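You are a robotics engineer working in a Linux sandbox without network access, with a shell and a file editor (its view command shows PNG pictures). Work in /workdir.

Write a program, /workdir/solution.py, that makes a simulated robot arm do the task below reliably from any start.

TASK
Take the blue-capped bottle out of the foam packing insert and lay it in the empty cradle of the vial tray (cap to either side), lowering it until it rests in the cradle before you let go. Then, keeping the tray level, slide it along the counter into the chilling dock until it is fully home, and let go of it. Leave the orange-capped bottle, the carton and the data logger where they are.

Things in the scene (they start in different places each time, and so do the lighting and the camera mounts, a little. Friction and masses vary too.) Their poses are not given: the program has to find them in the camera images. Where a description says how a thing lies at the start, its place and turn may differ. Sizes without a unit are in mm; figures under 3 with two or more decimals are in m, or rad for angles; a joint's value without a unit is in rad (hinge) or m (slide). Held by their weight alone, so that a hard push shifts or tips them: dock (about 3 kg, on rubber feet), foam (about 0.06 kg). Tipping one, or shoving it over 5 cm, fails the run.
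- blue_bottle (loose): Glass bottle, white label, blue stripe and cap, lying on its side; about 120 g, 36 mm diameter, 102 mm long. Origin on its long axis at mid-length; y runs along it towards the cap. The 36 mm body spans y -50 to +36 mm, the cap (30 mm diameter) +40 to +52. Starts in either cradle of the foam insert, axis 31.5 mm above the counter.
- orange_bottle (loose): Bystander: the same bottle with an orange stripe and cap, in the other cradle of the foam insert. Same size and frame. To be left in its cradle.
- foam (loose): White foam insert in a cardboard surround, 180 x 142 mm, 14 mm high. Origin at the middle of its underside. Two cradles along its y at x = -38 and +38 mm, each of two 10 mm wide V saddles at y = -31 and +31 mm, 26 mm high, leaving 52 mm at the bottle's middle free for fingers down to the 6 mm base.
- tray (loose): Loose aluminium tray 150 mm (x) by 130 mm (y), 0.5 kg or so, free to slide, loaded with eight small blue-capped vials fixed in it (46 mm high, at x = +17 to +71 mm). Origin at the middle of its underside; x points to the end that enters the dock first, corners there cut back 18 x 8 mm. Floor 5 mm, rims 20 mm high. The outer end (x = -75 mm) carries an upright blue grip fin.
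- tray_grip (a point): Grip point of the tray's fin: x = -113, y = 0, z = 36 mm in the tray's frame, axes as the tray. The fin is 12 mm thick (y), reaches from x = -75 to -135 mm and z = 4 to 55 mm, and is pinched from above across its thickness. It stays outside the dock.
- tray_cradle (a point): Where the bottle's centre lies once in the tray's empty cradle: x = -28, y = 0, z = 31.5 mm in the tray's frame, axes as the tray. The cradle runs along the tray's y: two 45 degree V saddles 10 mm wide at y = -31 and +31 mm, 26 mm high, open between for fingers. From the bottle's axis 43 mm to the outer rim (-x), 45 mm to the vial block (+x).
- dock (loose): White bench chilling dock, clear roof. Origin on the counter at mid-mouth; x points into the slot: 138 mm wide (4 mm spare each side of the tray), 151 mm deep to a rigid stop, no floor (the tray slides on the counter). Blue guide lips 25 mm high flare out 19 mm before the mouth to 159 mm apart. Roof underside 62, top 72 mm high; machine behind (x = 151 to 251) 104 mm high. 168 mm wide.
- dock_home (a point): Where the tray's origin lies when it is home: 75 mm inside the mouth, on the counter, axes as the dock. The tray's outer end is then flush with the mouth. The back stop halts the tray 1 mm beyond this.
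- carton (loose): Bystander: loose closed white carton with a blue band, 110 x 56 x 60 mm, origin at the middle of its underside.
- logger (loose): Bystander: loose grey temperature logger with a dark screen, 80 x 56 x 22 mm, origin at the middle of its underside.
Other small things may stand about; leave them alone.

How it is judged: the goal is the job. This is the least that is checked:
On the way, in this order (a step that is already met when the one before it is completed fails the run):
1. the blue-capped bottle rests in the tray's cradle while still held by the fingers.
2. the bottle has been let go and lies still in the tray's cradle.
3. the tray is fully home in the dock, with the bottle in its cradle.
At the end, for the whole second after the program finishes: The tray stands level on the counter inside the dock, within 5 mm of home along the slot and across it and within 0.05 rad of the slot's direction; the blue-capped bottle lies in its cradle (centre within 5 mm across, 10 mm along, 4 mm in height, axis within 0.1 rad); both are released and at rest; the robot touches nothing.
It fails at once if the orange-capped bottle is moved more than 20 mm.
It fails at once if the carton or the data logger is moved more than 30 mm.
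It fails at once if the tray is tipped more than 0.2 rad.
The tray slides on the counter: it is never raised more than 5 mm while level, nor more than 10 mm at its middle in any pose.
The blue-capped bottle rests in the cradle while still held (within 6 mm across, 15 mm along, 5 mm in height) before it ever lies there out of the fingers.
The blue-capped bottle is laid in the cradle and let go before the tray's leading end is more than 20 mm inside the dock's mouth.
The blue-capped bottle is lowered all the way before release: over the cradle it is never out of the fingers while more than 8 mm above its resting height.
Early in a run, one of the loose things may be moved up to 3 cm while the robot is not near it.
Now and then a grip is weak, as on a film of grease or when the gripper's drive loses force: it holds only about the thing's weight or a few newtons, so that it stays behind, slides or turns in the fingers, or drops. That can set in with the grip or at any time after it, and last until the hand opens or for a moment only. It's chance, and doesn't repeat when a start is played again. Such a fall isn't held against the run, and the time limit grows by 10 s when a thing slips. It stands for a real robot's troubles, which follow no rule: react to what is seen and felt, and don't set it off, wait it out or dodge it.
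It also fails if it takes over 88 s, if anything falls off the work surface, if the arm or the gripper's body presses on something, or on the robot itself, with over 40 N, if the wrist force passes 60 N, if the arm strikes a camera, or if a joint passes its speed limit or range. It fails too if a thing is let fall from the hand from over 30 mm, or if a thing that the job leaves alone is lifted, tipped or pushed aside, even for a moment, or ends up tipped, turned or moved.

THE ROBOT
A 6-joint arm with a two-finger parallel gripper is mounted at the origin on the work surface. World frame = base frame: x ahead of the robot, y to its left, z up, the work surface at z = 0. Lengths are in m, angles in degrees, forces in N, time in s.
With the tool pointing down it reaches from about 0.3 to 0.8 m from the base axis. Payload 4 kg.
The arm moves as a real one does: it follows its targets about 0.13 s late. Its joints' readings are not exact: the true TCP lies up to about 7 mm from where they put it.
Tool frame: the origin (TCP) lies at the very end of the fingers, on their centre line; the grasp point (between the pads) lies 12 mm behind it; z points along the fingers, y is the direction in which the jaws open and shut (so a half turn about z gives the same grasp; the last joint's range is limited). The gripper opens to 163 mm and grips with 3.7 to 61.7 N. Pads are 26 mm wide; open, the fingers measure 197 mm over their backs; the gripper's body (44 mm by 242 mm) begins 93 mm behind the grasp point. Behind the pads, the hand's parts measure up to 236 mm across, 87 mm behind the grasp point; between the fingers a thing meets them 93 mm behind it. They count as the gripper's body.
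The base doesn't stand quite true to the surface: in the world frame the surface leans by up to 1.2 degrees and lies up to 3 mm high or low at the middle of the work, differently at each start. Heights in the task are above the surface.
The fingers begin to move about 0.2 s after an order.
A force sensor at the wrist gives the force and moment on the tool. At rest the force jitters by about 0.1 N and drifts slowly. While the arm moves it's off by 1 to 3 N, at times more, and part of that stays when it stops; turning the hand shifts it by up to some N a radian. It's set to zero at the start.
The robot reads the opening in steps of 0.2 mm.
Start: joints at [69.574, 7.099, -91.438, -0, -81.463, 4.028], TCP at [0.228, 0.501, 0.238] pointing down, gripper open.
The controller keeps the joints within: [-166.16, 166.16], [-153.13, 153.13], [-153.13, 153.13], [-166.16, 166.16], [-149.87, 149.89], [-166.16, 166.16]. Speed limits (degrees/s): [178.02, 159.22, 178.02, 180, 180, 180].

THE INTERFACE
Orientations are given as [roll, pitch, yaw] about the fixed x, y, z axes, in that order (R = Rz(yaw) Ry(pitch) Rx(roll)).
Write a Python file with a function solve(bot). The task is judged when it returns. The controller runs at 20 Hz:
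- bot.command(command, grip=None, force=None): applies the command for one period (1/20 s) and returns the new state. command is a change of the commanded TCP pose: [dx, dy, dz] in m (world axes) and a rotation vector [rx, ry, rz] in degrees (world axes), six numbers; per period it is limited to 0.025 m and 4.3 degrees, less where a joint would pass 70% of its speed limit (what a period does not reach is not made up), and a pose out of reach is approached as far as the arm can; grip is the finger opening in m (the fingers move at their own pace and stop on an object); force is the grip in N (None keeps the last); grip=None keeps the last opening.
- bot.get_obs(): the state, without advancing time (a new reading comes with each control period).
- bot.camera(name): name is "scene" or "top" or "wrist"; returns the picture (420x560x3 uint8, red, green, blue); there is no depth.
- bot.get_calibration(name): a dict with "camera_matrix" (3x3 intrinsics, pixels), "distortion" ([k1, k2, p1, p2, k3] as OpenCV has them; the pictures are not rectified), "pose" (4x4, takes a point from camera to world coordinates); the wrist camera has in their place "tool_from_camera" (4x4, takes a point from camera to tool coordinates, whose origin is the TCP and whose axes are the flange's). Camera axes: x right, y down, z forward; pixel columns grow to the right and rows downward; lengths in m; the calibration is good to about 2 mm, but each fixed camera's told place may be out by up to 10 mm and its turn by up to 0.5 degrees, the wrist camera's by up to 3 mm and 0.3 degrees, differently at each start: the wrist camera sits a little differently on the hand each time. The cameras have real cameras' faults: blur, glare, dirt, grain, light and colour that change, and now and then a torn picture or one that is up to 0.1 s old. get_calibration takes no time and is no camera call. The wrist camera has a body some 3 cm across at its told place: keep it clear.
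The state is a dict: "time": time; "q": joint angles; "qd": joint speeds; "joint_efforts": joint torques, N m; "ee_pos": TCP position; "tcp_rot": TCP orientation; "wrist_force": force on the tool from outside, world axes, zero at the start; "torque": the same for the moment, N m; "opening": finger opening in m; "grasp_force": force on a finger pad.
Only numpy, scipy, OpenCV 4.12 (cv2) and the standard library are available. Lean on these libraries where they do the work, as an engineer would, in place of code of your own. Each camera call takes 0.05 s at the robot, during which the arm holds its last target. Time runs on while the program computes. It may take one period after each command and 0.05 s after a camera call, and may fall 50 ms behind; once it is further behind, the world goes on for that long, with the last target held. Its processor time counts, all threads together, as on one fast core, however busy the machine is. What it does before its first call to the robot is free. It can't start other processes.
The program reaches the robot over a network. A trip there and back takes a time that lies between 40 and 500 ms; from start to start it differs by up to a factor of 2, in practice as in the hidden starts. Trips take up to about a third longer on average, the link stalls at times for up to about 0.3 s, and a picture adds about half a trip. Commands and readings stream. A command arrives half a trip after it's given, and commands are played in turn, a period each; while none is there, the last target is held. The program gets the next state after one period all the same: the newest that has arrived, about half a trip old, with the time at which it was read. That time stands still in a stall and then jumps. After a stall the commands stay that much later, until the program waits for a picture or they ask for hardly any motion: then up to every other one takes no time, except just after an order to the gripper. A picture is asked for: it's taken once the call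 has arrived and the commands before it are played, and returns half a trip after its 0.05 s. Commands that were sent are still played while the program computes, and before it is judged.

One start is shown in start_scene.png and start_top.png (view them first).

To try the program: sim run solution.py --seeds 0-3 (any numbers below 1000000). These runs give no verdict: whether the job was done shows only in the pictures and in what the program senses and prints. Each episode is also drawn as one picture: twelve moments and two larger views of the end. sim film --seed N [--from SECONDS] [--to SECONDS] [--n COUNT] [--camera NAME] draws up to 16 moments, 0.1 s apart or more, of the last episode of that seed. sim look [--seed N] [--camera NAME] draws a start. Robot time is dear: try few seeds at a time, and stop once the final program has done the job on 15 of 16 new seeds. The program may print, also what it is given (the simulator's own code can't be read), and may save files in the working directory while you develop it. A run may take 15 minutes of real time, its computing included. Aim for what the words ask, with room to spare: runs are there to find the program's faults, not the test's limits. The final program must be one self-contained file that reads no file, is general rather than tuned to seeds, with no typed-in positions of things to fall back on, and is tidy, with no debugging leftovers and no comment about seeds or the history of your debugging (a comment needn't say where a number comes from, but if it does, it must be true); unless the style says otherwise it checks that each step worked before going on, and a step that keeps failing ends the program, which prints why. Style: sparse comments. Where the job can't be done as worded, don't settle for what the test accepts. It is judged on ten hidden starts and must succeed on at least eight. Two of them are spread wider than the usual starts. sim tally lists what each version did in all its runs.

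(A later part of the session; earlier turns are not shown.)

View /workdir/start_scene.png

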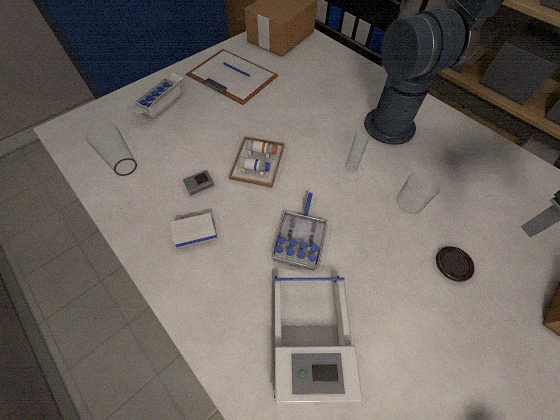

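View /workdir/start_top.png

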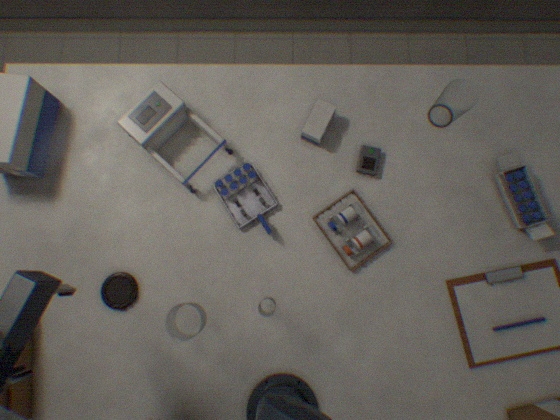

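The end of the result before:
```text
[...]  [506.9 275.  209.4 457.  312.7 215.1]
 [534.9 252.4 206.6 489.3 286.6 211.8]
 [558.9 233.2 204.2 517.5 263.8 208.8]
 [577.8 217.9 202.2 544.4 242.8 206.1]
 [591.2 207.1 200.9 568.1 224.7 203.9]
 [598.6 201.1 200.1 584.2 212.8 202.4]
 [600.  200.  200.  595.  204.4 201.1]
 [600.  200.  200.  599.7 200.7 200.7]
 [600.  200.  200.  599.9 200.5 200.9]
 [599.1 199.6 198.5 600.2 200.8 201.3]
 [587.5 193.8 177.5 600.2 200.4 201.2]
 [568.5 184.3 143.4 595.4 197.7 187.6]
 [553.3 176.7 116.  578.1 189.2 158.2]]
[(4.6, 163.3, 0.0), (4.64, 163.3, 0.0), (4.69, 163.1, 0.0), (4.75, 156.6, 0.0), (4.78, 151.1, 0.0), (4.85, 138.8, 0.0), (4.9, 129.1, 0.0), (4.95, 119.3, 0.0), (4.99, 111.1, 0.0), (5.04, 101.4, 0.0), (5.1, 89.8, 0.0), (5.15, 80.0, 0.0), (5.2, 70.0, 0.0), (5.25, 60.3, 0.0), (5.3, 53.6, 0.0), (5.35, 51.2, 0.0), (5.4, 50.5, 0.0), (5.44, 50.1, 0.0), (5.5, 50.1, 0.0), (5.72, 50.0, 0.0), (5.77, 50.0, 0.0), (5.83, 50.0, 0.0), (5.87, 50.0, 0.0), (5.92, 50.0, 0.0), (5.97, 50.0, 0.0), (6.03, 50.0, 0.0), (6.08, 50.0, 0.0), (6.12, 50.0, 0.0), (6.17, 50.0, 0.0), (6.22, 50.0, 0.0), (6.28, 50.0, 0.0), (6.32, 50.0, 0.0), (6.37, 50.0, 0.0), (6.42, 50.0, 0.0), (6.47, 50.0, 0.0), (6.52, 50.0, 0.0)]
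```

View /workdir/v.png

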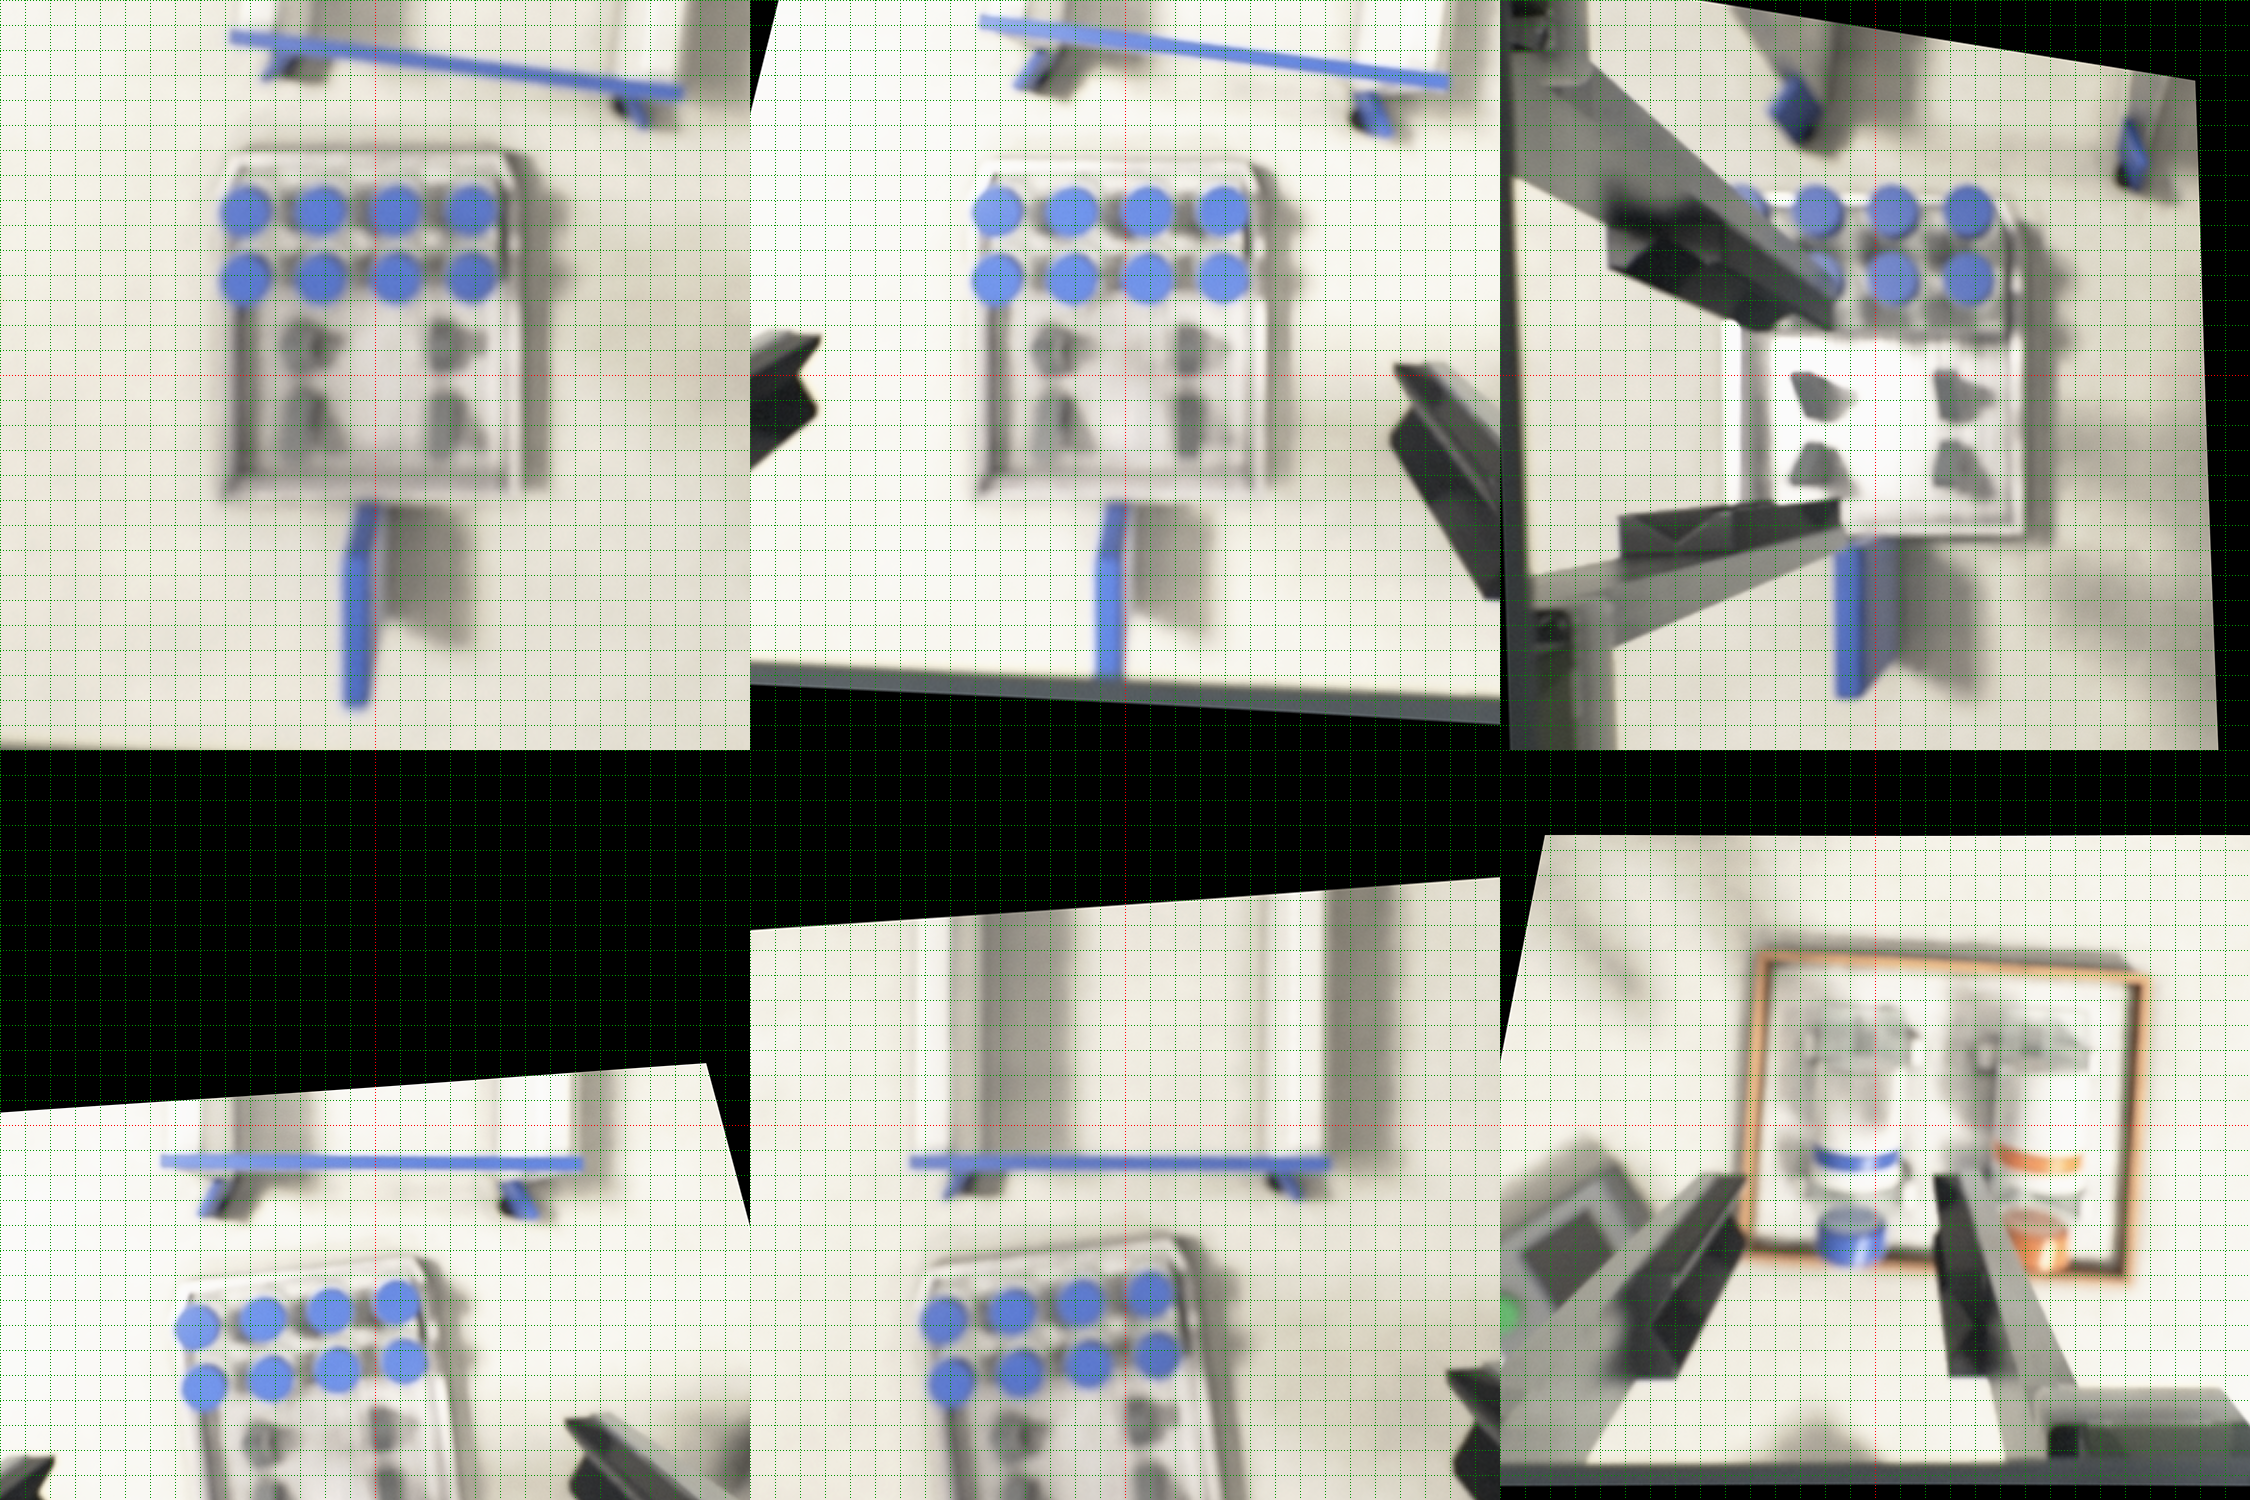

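```bash
cd /workdir; cat > p2.py <<'E'
import numpy as np, pickle, glob
def solve(bot):
    d={n:(bot.get_calibration(n),bot.camera(n)) for n in ('top','scene','wrist')}
    d['obs']=bot.get_obs(); print(d['obs']['time'], d['wrist'][0]['tool_from_camera'][:3,3],d['wrist'][0]['camera_matrix'][0,0])
    pickle.dump(d,open('data/start_%08d.pkl'%(abs(d['top'][0]['pose'][0,3])*1e7),'wb'))
E
sim run p2.py --seeds 4-19 | grep -v -e peaks -e printed; ls data
python3 -c "
import pickle,cv2,glob,numpy as np
ims=[pickle.load(open(f,'rb'))['wrist'][1] for f in sorted(glob.glob('data/start_*'))]
cv2.imwrite('v.png',np.vstack([np.hstack(ims[i:i+4]) for i in range(0,16,4)])[...,::-1])"
```

View /workdir/v.png

```text
seed 4: ran (1.9 s)
    0.55 [ 0.07861632  0.02086938 -0.17465555] 378.34999999999997
seed 5: ran (1.97 s)
    0.6333 [ 0.07861898  0.02086625 -0.17465378] 378.34999999999997
seed 6: ran (1.78 s)
    0.45 [ 0.07861663  0.02086761 -0.17465577] 378.34999999999997
seed 7: ran (1.92 s)
    0.575 [ 0.07861498  0.02087127 -0.17465634] 378.34999999999997
seed 8: ran (1.77 s)
    0.4333 [ 0.07861816  0.02086801 -0.1746541 ] 378.34999999999997
seed 9: ran (1.92 s)
    0.575 [ 0.07862078  0.02086879 -0.17465117] 378.34999999999997
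seed 10: ran (1.78 s)
    0.45 [ 0.07861791  0.02086685 -0.17465469] 378.34999999999997
seed 11: ran (1.81 s)
    0.4583 [ 0.07861761  0.0208712  -0.17465367] 378.34999999999997
seed 12: ran (1.79 s)
    0.4583 [ 0.07861807  0.02086463 -0.1746552 ] 378.34999999999997
seed 13: ran (1.84 s)
    0.5 [ 0.07862072  0.0208694  -0.17465104] 378.34999999999997
seed 14: ran (2.01 s)
    0.65 [ 0.07861918  0.02086568 -0.17465375] 378.34999999999997
seed 15: ran (1.83 s)
    0.4917 [ 0.07861466  0.02086555 -0.17465839] 378.34999999999997
seed 16: ran (1.93 s)
    0.5667 [ 0.07861734  0.02086832 -0.17465484] 378.34999999999997
seed 17: ran (1.74 s)
    0.4083 [ 0.0786191   0.02086721 -0.17465337] 378.34999999999997
seed 18: ran (1.89 s)
    0.5333 [ 0.0786189   0.02086568 -0.17465404] 378.34999999999997
seed 19: ran (1.88 s)
    0.55 [ 0.07862189  0.02086448 -0.17465133] 378.34999999999997
16 run
p0.pkl
p1.pkl
start_03127228.pkl
start_03254704.pkl
start_03319569.pkl
start_03319819.pkl
start_03353402.pkl
start_03403903.pkl
start_03416366.pkl
start_03438307.pkl
start_03496124.pkl
start_03520997.pkl
start_03589919.pkl
start_03604880.pkl
start_03701409.pkl
start_03781834.pkl
start_03822791.pkl
start_03834598.pkl
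```

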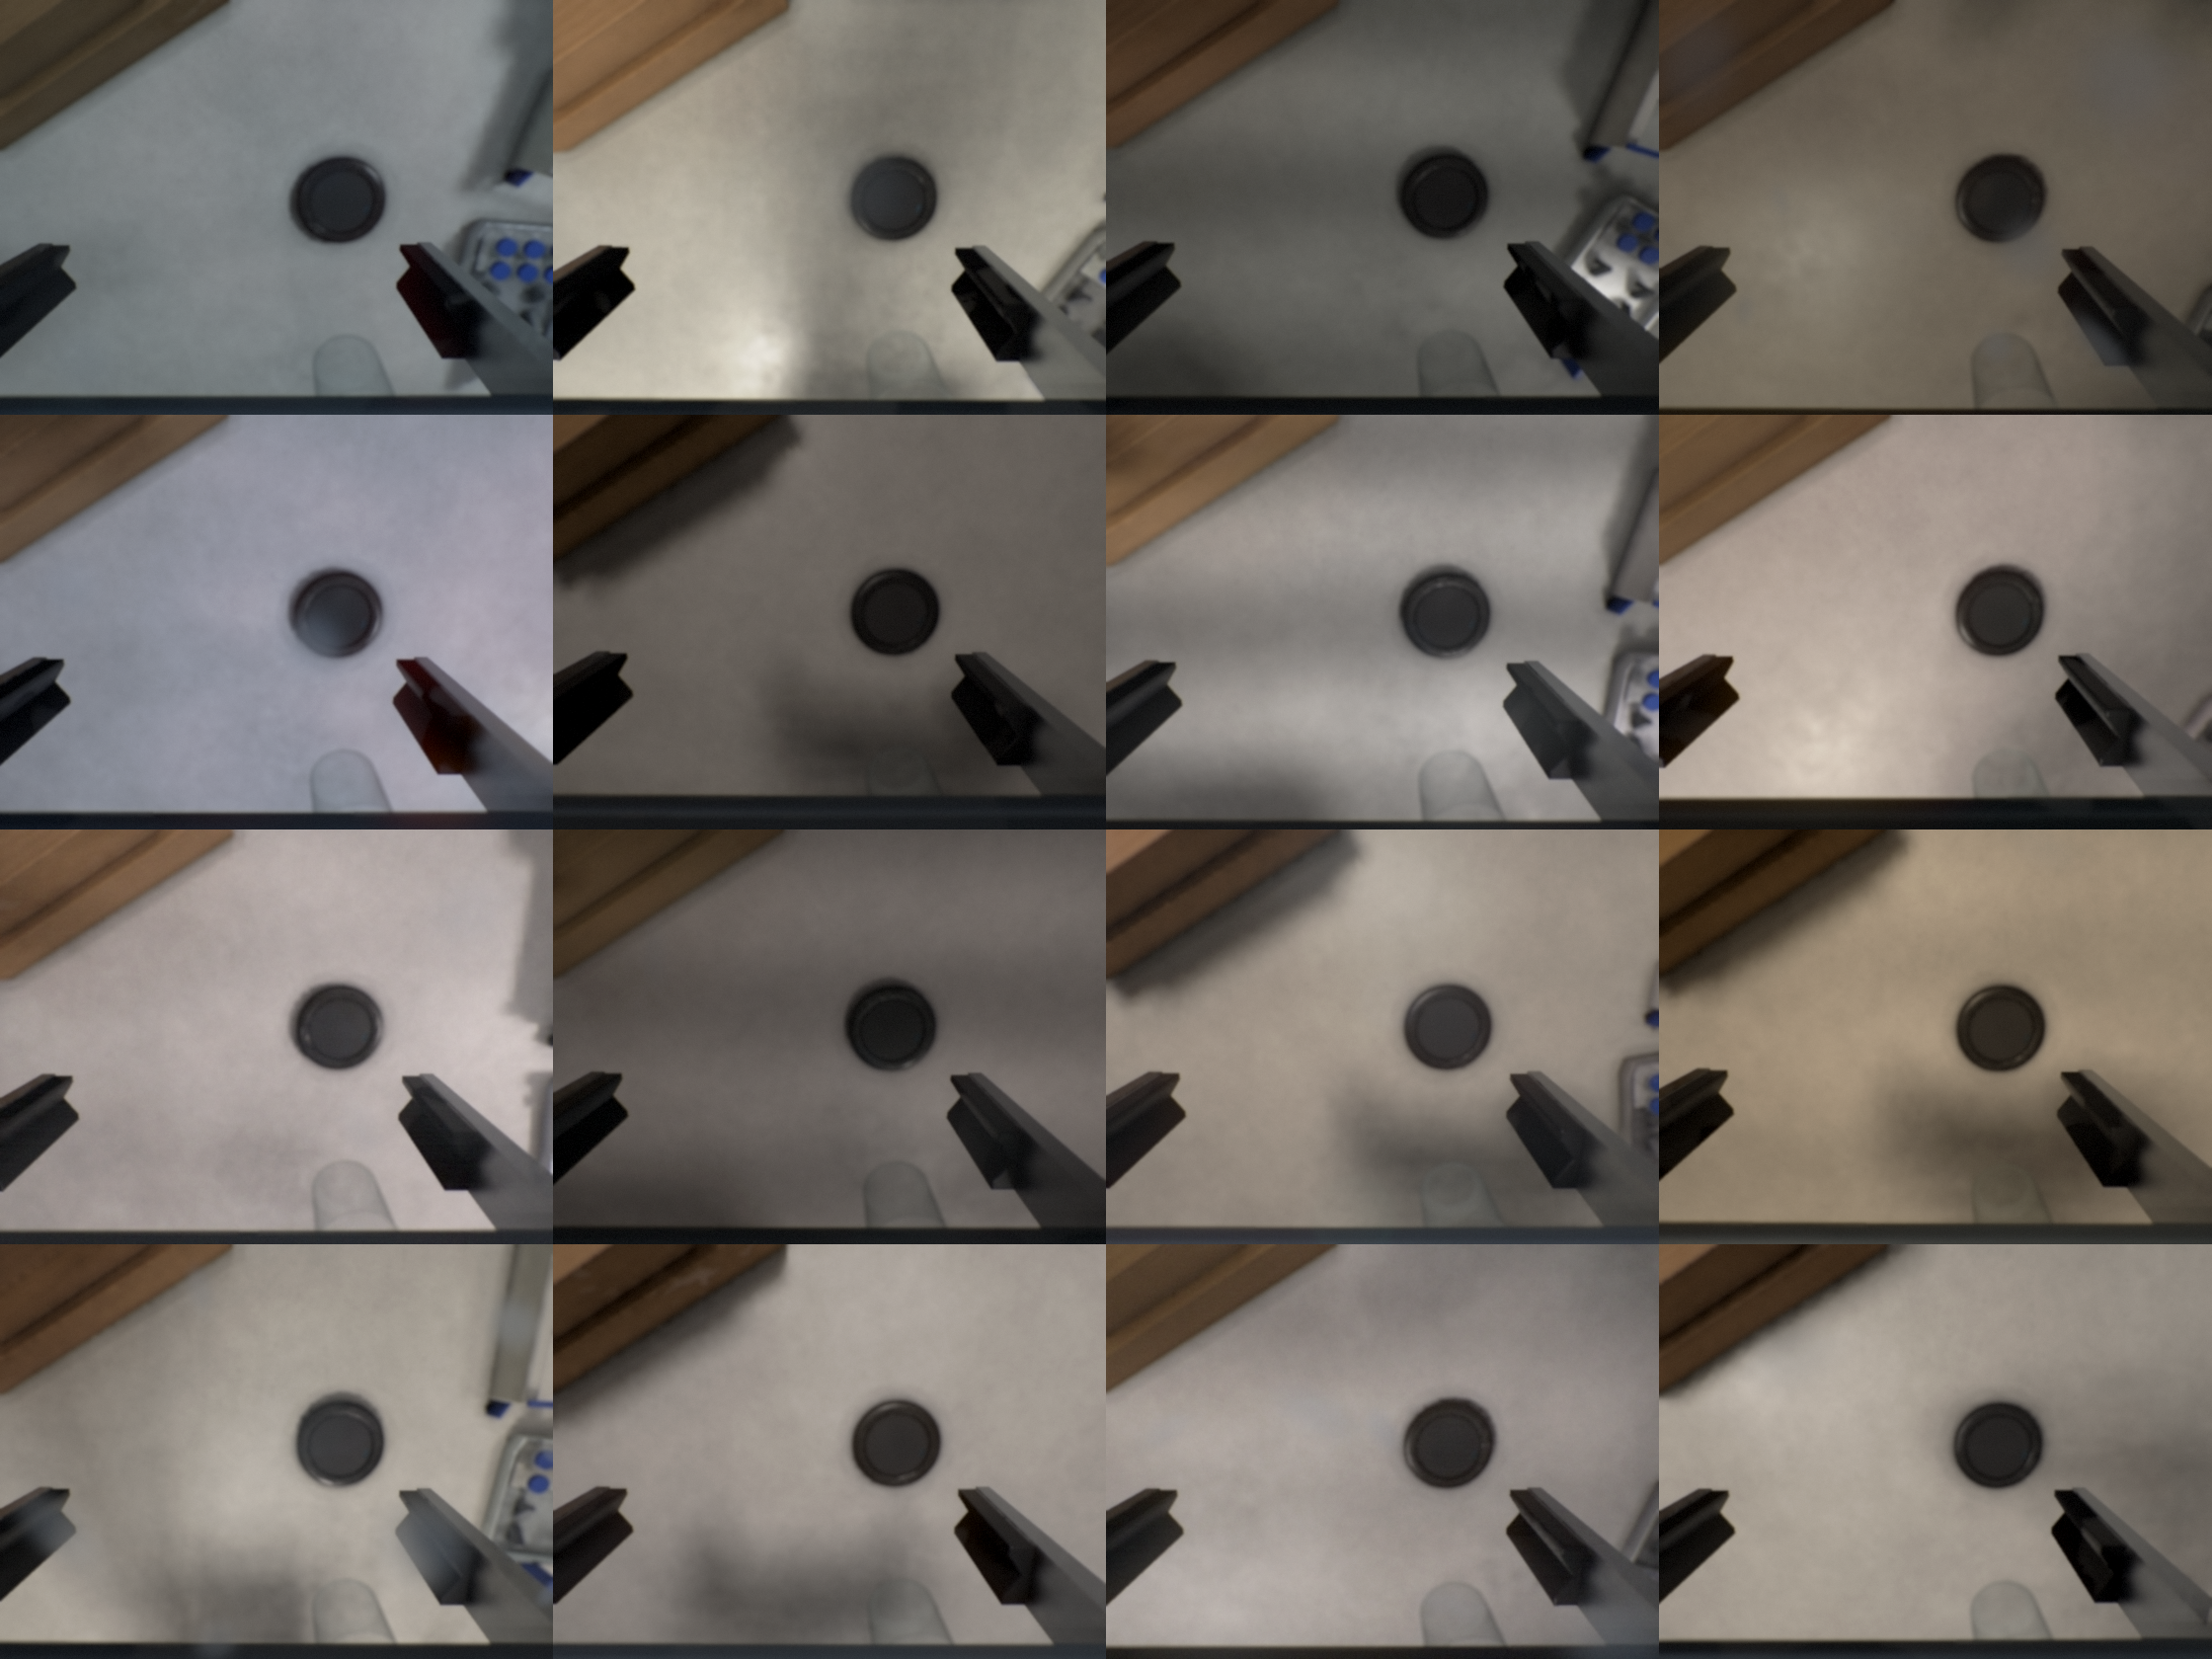

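```bash
cd /workdir; cat > part1.py <<'E'
"""Lay the blue-capped bottle in the vial tray, then slide the tray into the dock."""
import cv2
import numpy as np
from scipy.optimize import least_squares
from scipy.spatial.transform import Rotation

cv2.setNumThreads(1)
MM = 1e-3
UP = np.array([0.0, 0.0, 1.0])


class Failure(Exception):
    pass


# Geometry

def frame(position=(0, 0, 0), rotation=np.eye(3)):
    T = np.eye(4)
    T[:3, :3], T[:3, 3] = rotation, position
    return T


def turn(axis, degrees):
    return frame(rotation=Rotation.from_euler(axis, degrees, degrees=True).as_matrix())


def shift(x=0.0, y=0.0, z=0.0):
    return frame((x, y, z))


def apply(T, points):
    return np.asarray(points) @ T[:3, :3].T + T[:3, 3]


def heading(vector):
    return np.degrees(np.arctan2(vector[1], vector[0]))


def wrap(degrees, period=360):
    return (degrees + period / 2) % period - period / 2


def upright(position, yaw, normal=UP):
    y = np.cross(normal, turn("z", yaw)[:3, 0])
    y /= np.linalg.norm(y)
    return frame(position, np.column_stack([np.cross(y, normal), y, normal]))


def box(xs, ys, zs):
    return np.array([(x, y, z) for x in xs for y in ys for z in zs]) * MM


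def ring(radius, count=24):
    angles = np.linspace(0, 2 * np.pi, count, endpoint=False)
    return radius * np.column_stack([np.cos(angles), np.sin(angles)])


def barrel(radius, ys):
    return np.array([(x, y, z) for y in ys for x, z in ring(radius)]) * MM


# Models. A part gives its outline in a view as segments (start, end, a point on the coloured side).

def solid(vertices, floor=-np.inf):
    def outline(view, T):
        hull = vertices[cv2.convexHull(np.float32(view.project(apply(T, vertices))), returnPoints=False)[:, 0]]
        segments = np.stack([hull, np.roll(hull, -1, 0), np.tile(vertices.mean(0), (len(hull), 1))], 1)
        return segments[segments[:, :2, 2].max(1) > floor]
    return outline


def band(radius, y0, y1):
    def outline(view, T):
        eye = apply(np.linalg.inv(T), view.pose[:3, 3])
        half = np.arccos(radius * MM / np.hypot(eye[0], eye[2]))
        angles = np.arctan2(eye[2], eye[0]) + np.linspace(-half, half, 13)
        a, b = (np.column_stack([radius * np.cos(angles), np.full(13, y), radius * np.sin(angles)]) * MM
                for y in (y0, y1))
        rims = [(p[i], p[i + 1], q[i]) for p, q in ((a, b), (b, a)) for i in range(2, 10)]
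        return np.array(rims + [(a[0], b[0], a[6]), (a[-1], b[-1], a[6])])
    return outline


def lines(segments):
    return lambda view, T: np.array(segments) * MM


class Model:
    """Coloured marks (colour, weight, points in mm) for the search, and parts for the fine fit."""

    def __init__(self, marks, colour, parts):
        self.marks = [(c, w / len(points), np.array(p) * MM) for c, w, points in marks for p in points]
        self.colour, self.parts = colour, parts


VIALS = [(x, y) for x in (30.5, 57.5) for y in (-45, -15, 15, 45)]
TRAY = Model(
    [("blue", 0.6, [(x, y, 46) for x, y in VIALS]),
     ("blue", 0.4, [(x, 0, 46) for x in (-88, -105, -124)]),
     ("blue", -0.4, [(44, y, 46) for y in (-70, -30, 0, 30, 70)] + [(3, y, 46) for y in (-45, -15, 15, 45)]),
     ("blue", -0.3, [(x, y, 46) for x in (-92, -124) for y in (-26, 26)])],
    "blue",
    [solid(np.array([(x + u, y + v, z) for u, v in ring(10) for z in (42, 46)]) * MM) for x, y in VIALS]
    + [solid(box((-135, -75), (-6, 6), (4, 55)), floor=22 * MM)])
DOCK = Model(
    [("blue", 0.7, [(2, y, 70) for y in range(-75, 76, 25)]),
     ("blue", -0.5, [(x, y, 70) for x in (-14, 18) for y in (-45, 0, 45)] + [(2, -102, 70), (2, 102, 70)]),
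     ("dark", 0.3, [(x, y, 104) for x in (192, 208) for y in (0, 25)]),
     ("dark", -0.3, [(x, y, 104) for x in (175, 225) for y in (-72, 72)])],
    "blue",
    [solid(box((-1, 4), (-84, 84), (64, 72)))])
FOAM = Model(
    [("warm", 1.0, [(x, y, 14) for x in (-88, 88) for y in (-55, -20, 20, 55)]
      + [(x, y, 14) for y in (-69, 69) for x in (-70, -35, 0, 35, 70)]),
     ("warm", -0.8, [(x, y, 14) for x in (-104, -72, 72, 104) for y in (-35, 35)]
      + [(x, y, 14) for y in (-85, 85) for x in (-60, 0, 60)])],
    "warm",
    [solid(box((-90, 90), (-71, 71), (0, 14)))])
BOTTLE = Model(
    [("blue", 0.5, [(x, 46, 10) for x in (-8, 0, 8)]),
     ("blue", 0.5, [(-11, 15, 14), (0, 15, 18), (11, 15, 14)]),
     ("blue", -0.6, [(x, y, 18) for x in (-9, 9) for y in (-12, 2, 27)]),
     ("blue", -0.6, [(x, y, 10) for x in (-27, 27) for y in (15, 46)] + [(0, 70, 10)])],
    "blue",
    [solid(barrel(15, (40, 52))), band(18.3, 12, 18)])


def finger_pads(opening):
    parts = []
    for side in (-1, 1):
        y, inner = side * opening / MM / 2, side * (opening / MM / 2 + 6)
        parts.append(lines([((10, y, 0), (10, inner, 0), (10, inner, -10)),
                            ((-10, y, -4), (-10, y, -32), (-10, inner, -15))]))
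    return Model([], "shade", parts)


# Vision

class View:
    def __init__(self, image, calibration, pose):
        self.K, self.distortion = calibration["camera_matrix"], calibration["distortion"]
        self.pose = pose
        self.hidden = np.zeros(image.shape[:2], np.uint8)
        rgb = cv2.GaussianBlur(np.float32(image), (0, 0), 0.8)
        sample = rgb[::6, ::6].reshape(-1, 3)
        level = sample.sum(1)
        low, high = np.percentile(level, (30, 80))
        r, g, b = cv2.split(rgb / np.median(sample[(level >= low) & (level <= high)], 0))
        self.light = (r + g + b) / 3
        self.colours = {"blue": b - (r + g) / 2, "warm": r - b, "shade": -self.light}
        self.masks = {}

    def project(self, points):
        p = apply(np.linalg.inv(self.pose), points)
        uv = p[..., :2] / np.maximum(p[..., 2:], 0.01)
        r2 = np.minimum((uv ** 2).sum(-1, keepdims=True), 2.0)
        k1, k2, _, _, k3 = self.distortion
        return uv * (1 + r2 * (k1 + r2 * (k2 + r2 * k3))) * self.K[[0, 1], [0, 1]] + self.K[:2, 2]

    def hide(self, points):
        cv2.fillConvexPoly(self.hidden, cv2.convexHull(np.int32(self.project(points))), 1)

    def mask(self, colour):
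        """How clearly each pixel stands out in this colour, from 0 to 1."""
        if colour not in self.masks:
            def background(image):
                small = np.uint8(np.clip(image[::4, ::4] * 100 + 100, 0, 255))
                return cv2.resize(np.float32(cv2.medianBlur(small, 21)), image.shape[::-1]) / 100 - 1
            if colour == "dark":
                value = (0.75 - self.light / (background(self.light) + 0.02)) / 0.25
            else:
                chroma = self.colours[colour] / (self.light + 0.2)
                value = (chroma - background(chroma) - 0.03) / 0.17
            self.masks[colour] = np.clip(value, 0, 1) * (1 - self.hidden)
        return self.masks[colour]


def sample(image, pixels):
    return cv2.remap(image, np.float32(pixels), None, cv2.INTER_LINEAR)


def search(views, model, centre, span, yaws, step):
    """Best (score, pose) of the model over a level grid about centre and the given yaws."""
    middle = np.append(np.mean([p[:2] for _, _, p in model.marks], 0), 0)
    margin = int((max(np.hypot(*(p - middle)[:2]) for _, _, p in model.marks) + np.linalg.norm(middle)) / step) + 2
    nx, ny = (np.broadcast_to(span, 2) / step).astype(int)
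    grid = np.moveaxis(np.mgrid[-nx - margin:nx + margin + 1, -ny - margin:ny + margin + 1, 0:1], 0, -1)[:, :, 0]
    grid = np.float32(grid * step + centre)
    layers = [{key: sample(view.mask(key[0]), view.project(grid + key[1] * UP))
               for key in {(c, p[2]) for c, _, p in model.marks}} for view in views]
    slack = np.ones((int(20 * MM / step) | 1,) * 2, np.uint8)
    best = (-np.inf, None)
    for yaw in yaws:
        R, total = turn("z", yaw)[:3, :3], 0
        pivot = np.rint(R @ middle / step).astype(int)
        for layer in layers:
            score = np.zeros((2 * nx + 1, 2 * ny + 1), np.float32)
            for colour, weight, p in model.marks:
                i, j, _ = np.rint(R @ (p - middle) / step).astype(int) + pivot + margin
                cv2.scaleAdd(layer[colour, p[2]][i:i + 2 * nx + 1, j:j + 2 * ny + 1], weight, score, score)
            # Different cameras disagree by a centimetre or two.
            total += score if len(views) == 1 else 0.9 * cv2.dilate(score, slack) + 0.1 * score
        _, top, _, (j, i) = cv2.minMaxLoc(total / len(views))
        if top > best[0]:
            best = top, frame(grid[i + margin, j + margin], R)
    return best


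def find_edges(view, model, T, reach):
    """Outline points, their normals in the picture, and the colour edges found along those."""
    segments = np.concatenate([part(view, T) for part in model.parts])
    a, b, inside = np.moveaxis(view.project(apply(T, segments)), 1, 0)
    length = np.linalg.norm(b - a, axis=1) + 1e-9
    normals = (b - a)[:, ::-1] * (1, -1) / length[:, None]
    normals *= np.sign(((a - inside) * normals).sum(1))[:, None]
    counts = np.clip(np.rint(length / 3), 1, 30).astype(int)
    index = np.repeat(np.arange(len(segments)), counts)
    along = np.concatenate([(np.arange(n) + 0.5) / n for n in counts])[:, None]
    points, normals = segments[index, 0] * (1 - along) + segments[index, 1] * along, normals[index]
    pixels = view.project(apply(T, points))
    offsets = np.arange(-reach - 3, reach + 3.1, 0.5)
    scan = pixels[:, None] + offsets[:, None] * normals[:, None]
    seen = (sample(1 - view.hidden, scan)[:, np.abs(offsets) <= 4] > 0).all(1)
    profile = sample(view.colours[model.colour], scan)
    drop = cv2.GaussianBlur(-np.gradient(profile, axis=1), (9, 1), 1.6)
    peak = (drop * np.exp(-0.3 * (offsets / reach) ** 2))[:, 6:-6].argmax(1) + 6
    rows = np.arange(len(points))
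    bump = np.maximum(drop - 0.5 * drop[rows, peak, None], 0) * (np.abs(offsets - offsets[peak, None]) <= 3)
    found = pixels + normals * ((bump @ offsets) / (bump.sum(1) + 1e-9))[:, None]
    return points[seen], normals[seen], found[seen], drop[rows, peak][seen]


def fit(view, model, guess, sigma, start=None):
    """Fit the outline to the picture. sigma: how far (mm, degrees; own axes) the pose may stray
    from the guess. Returns the pose and the share of the visible outline that agrees with it."""
    scale = np.append(np.multiply(sigma, [MM] * 3 + [np.pi / 180] * 3), 0.5)

    def pose(x):
        x = x * scale
        return guess @ frame(x[:3], cv2.Rodrigues(x[3:6])[0])

    x = np.zeros(7)
    for reach in (9, 6, 3, 3):
        points, normals, found, strength = find_edges(view, model, pose(x), reach)
        if len(points) < 12:
            return guess, 0.0
        weight = np.clip(strength / max(np.percentile(strength, 75), 0.01), 0, 1)

        def misfit(x):
            # The last unknown is the amount by which blur and glare swell the colour.
            return ((view.project(apply(pose(x), points)) - found) * normals).sum(1) + x[6] * scale[6]

        def residuals(x):
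            e, soft = misfit(x), reach / 5
            return np.append(weight * np.sign(e) * soft * np.sqrt(np.log1p((e / soft) ** 2)), x)

        x = least_squares(residuals, x, method="lm", max_nfev=40, xtol=1e-3, ftol=1e-3).x
    return pose(x), np.mean((np.abs(misfit(x)) < 1.2) & (weight > 0.25))
E
cat > t1.py <<'E'
from part1 import *
import pickle,glob,time
np.set_printoptions(precision=3,suppress=True,linewidth=200)
out=[]
for f in sorted(glob.glob('data/start_*')):
    d=pickle.load(open(f,'rb'));t=time.time()
    vs=[View(d[n][1],d[n][0],d[n][0]['pose']) for n in('top','scene')]
    im=d['top'][1].copy();s=''
    for m in (TRAY,DOCK,FOAM):
        sc,T=search(vs,m,(0.55,0,0),(0.35,0.6),np.arange(0,180 if m is FOAM else 360,5),0.004)
        s+=f'{sc:.2f} {T[:2,3]} {heading(T[:3,0]):.0f} | '
        for c,w,p in m.marks:
            cv2.circle(im,np.int32(vs[0].project(apply(T,p))+.5),1,(255,0,0) if w>0 else (0,255,0),-1)
    print(s,time.time()-t);out.append(im[20:320])
cv2.imwrite('v.png',np.vstack([np.hstack(out[i:i+4]) for i in range(0,16,4)])[...,::-1])
E
python3 t1.py
```

View /workdir/v.png

```text
0.95 [0.45 0.26] 60 | 0.99 [0.546 0.352] 50 | 0.81 [ 0.566 -0.356] 160 |  0.974959135055542
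0.99 [0.478 0.22 ] 35 | 0.97 [0.59 0.3 ] 45 | 0.87 [ 0.518 -0.36 ] 0 |  0.7545747756958008
0.99 [0.466 0.276] 35 | 0.92 [0.538 0.388] 50 | 0.79 [ 0.462 -0.336] 0 |  0.5032699108123779
0.97 [0.506 0.152] 50 | 0.99 [0.582 0.24 ] 50 | 0.85 [ 0.59  -0.344] 15 |  0.5679335594177246
1.00 [0.546 0.092] 40 | 0.97 [0.614 0.196] 45 | 0.81 [ 0.438 -0.272] 170 |  0.6614177227020264
0.99 [0.534 0.108] 40 | 0.92 [0.614 0.22 ] 55 | 0.84 [ 0.454 -0.316] 155 |  0.4826323986053467
0.93 [0.498 0.228] 65 | 0.90 [0.558 0.34 ] 55 | 0.53 [ 0.53  -0.344] 25 |  0.5645503997802734
0.99 [0.53  0.188] 35 | 0.97 [0.614 0.288] 50 | 0.84 [ 0.542 -0.336] 15 |  0.5928375720977783
0.99 [0.55  0.204] 70 | 0.99 [0.598 0.316] 65 | 0.77 [ 0.558 -0.172] 170 |  0.3873758316040039
0.96 [0.546 0.104] 50 | 0.93 [0.642 0.188] 50 | 0.79 [ 0.562 -0.236] 10 |  0.5173318386077881
0.94 [0.522 0.24 ] 75 | 0.79 [0.598 0.34 ] 65 | 0.81 [ 0.538 -0.36 ] 145 |  0.3739776611328125
0.96 [0.614 0.052] 60 | 0.99 [0.678 0.168] 55 | 0.64 [ 0.462 -0.276] 10 |  0.4231867790222168
0.98 [0.506 0.276] 60 | 0.97 [0.554 0.388] 65 | 0.79 [ 0.43  -0.388] 155 |  0.519611120223999
0.99 [0.538 0.084] 35 | 0.89 [0.642 0.168] 50 | 0.82 [ 0.542 -0.352] 15 |  0.5064122676849365
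0.99 [0.538 0.232] 50 | 0.98 [0.61  0.324] 55 | 0.84 [ 0.51  -0.308] 35 |  0.5117688179016113
0.97 [0.562 0.08 ] 60 | 1.00 [0.63  0.192] 50 | 0.76 [ 0.438 -0.328] 145 |  0.5595066547393799
```

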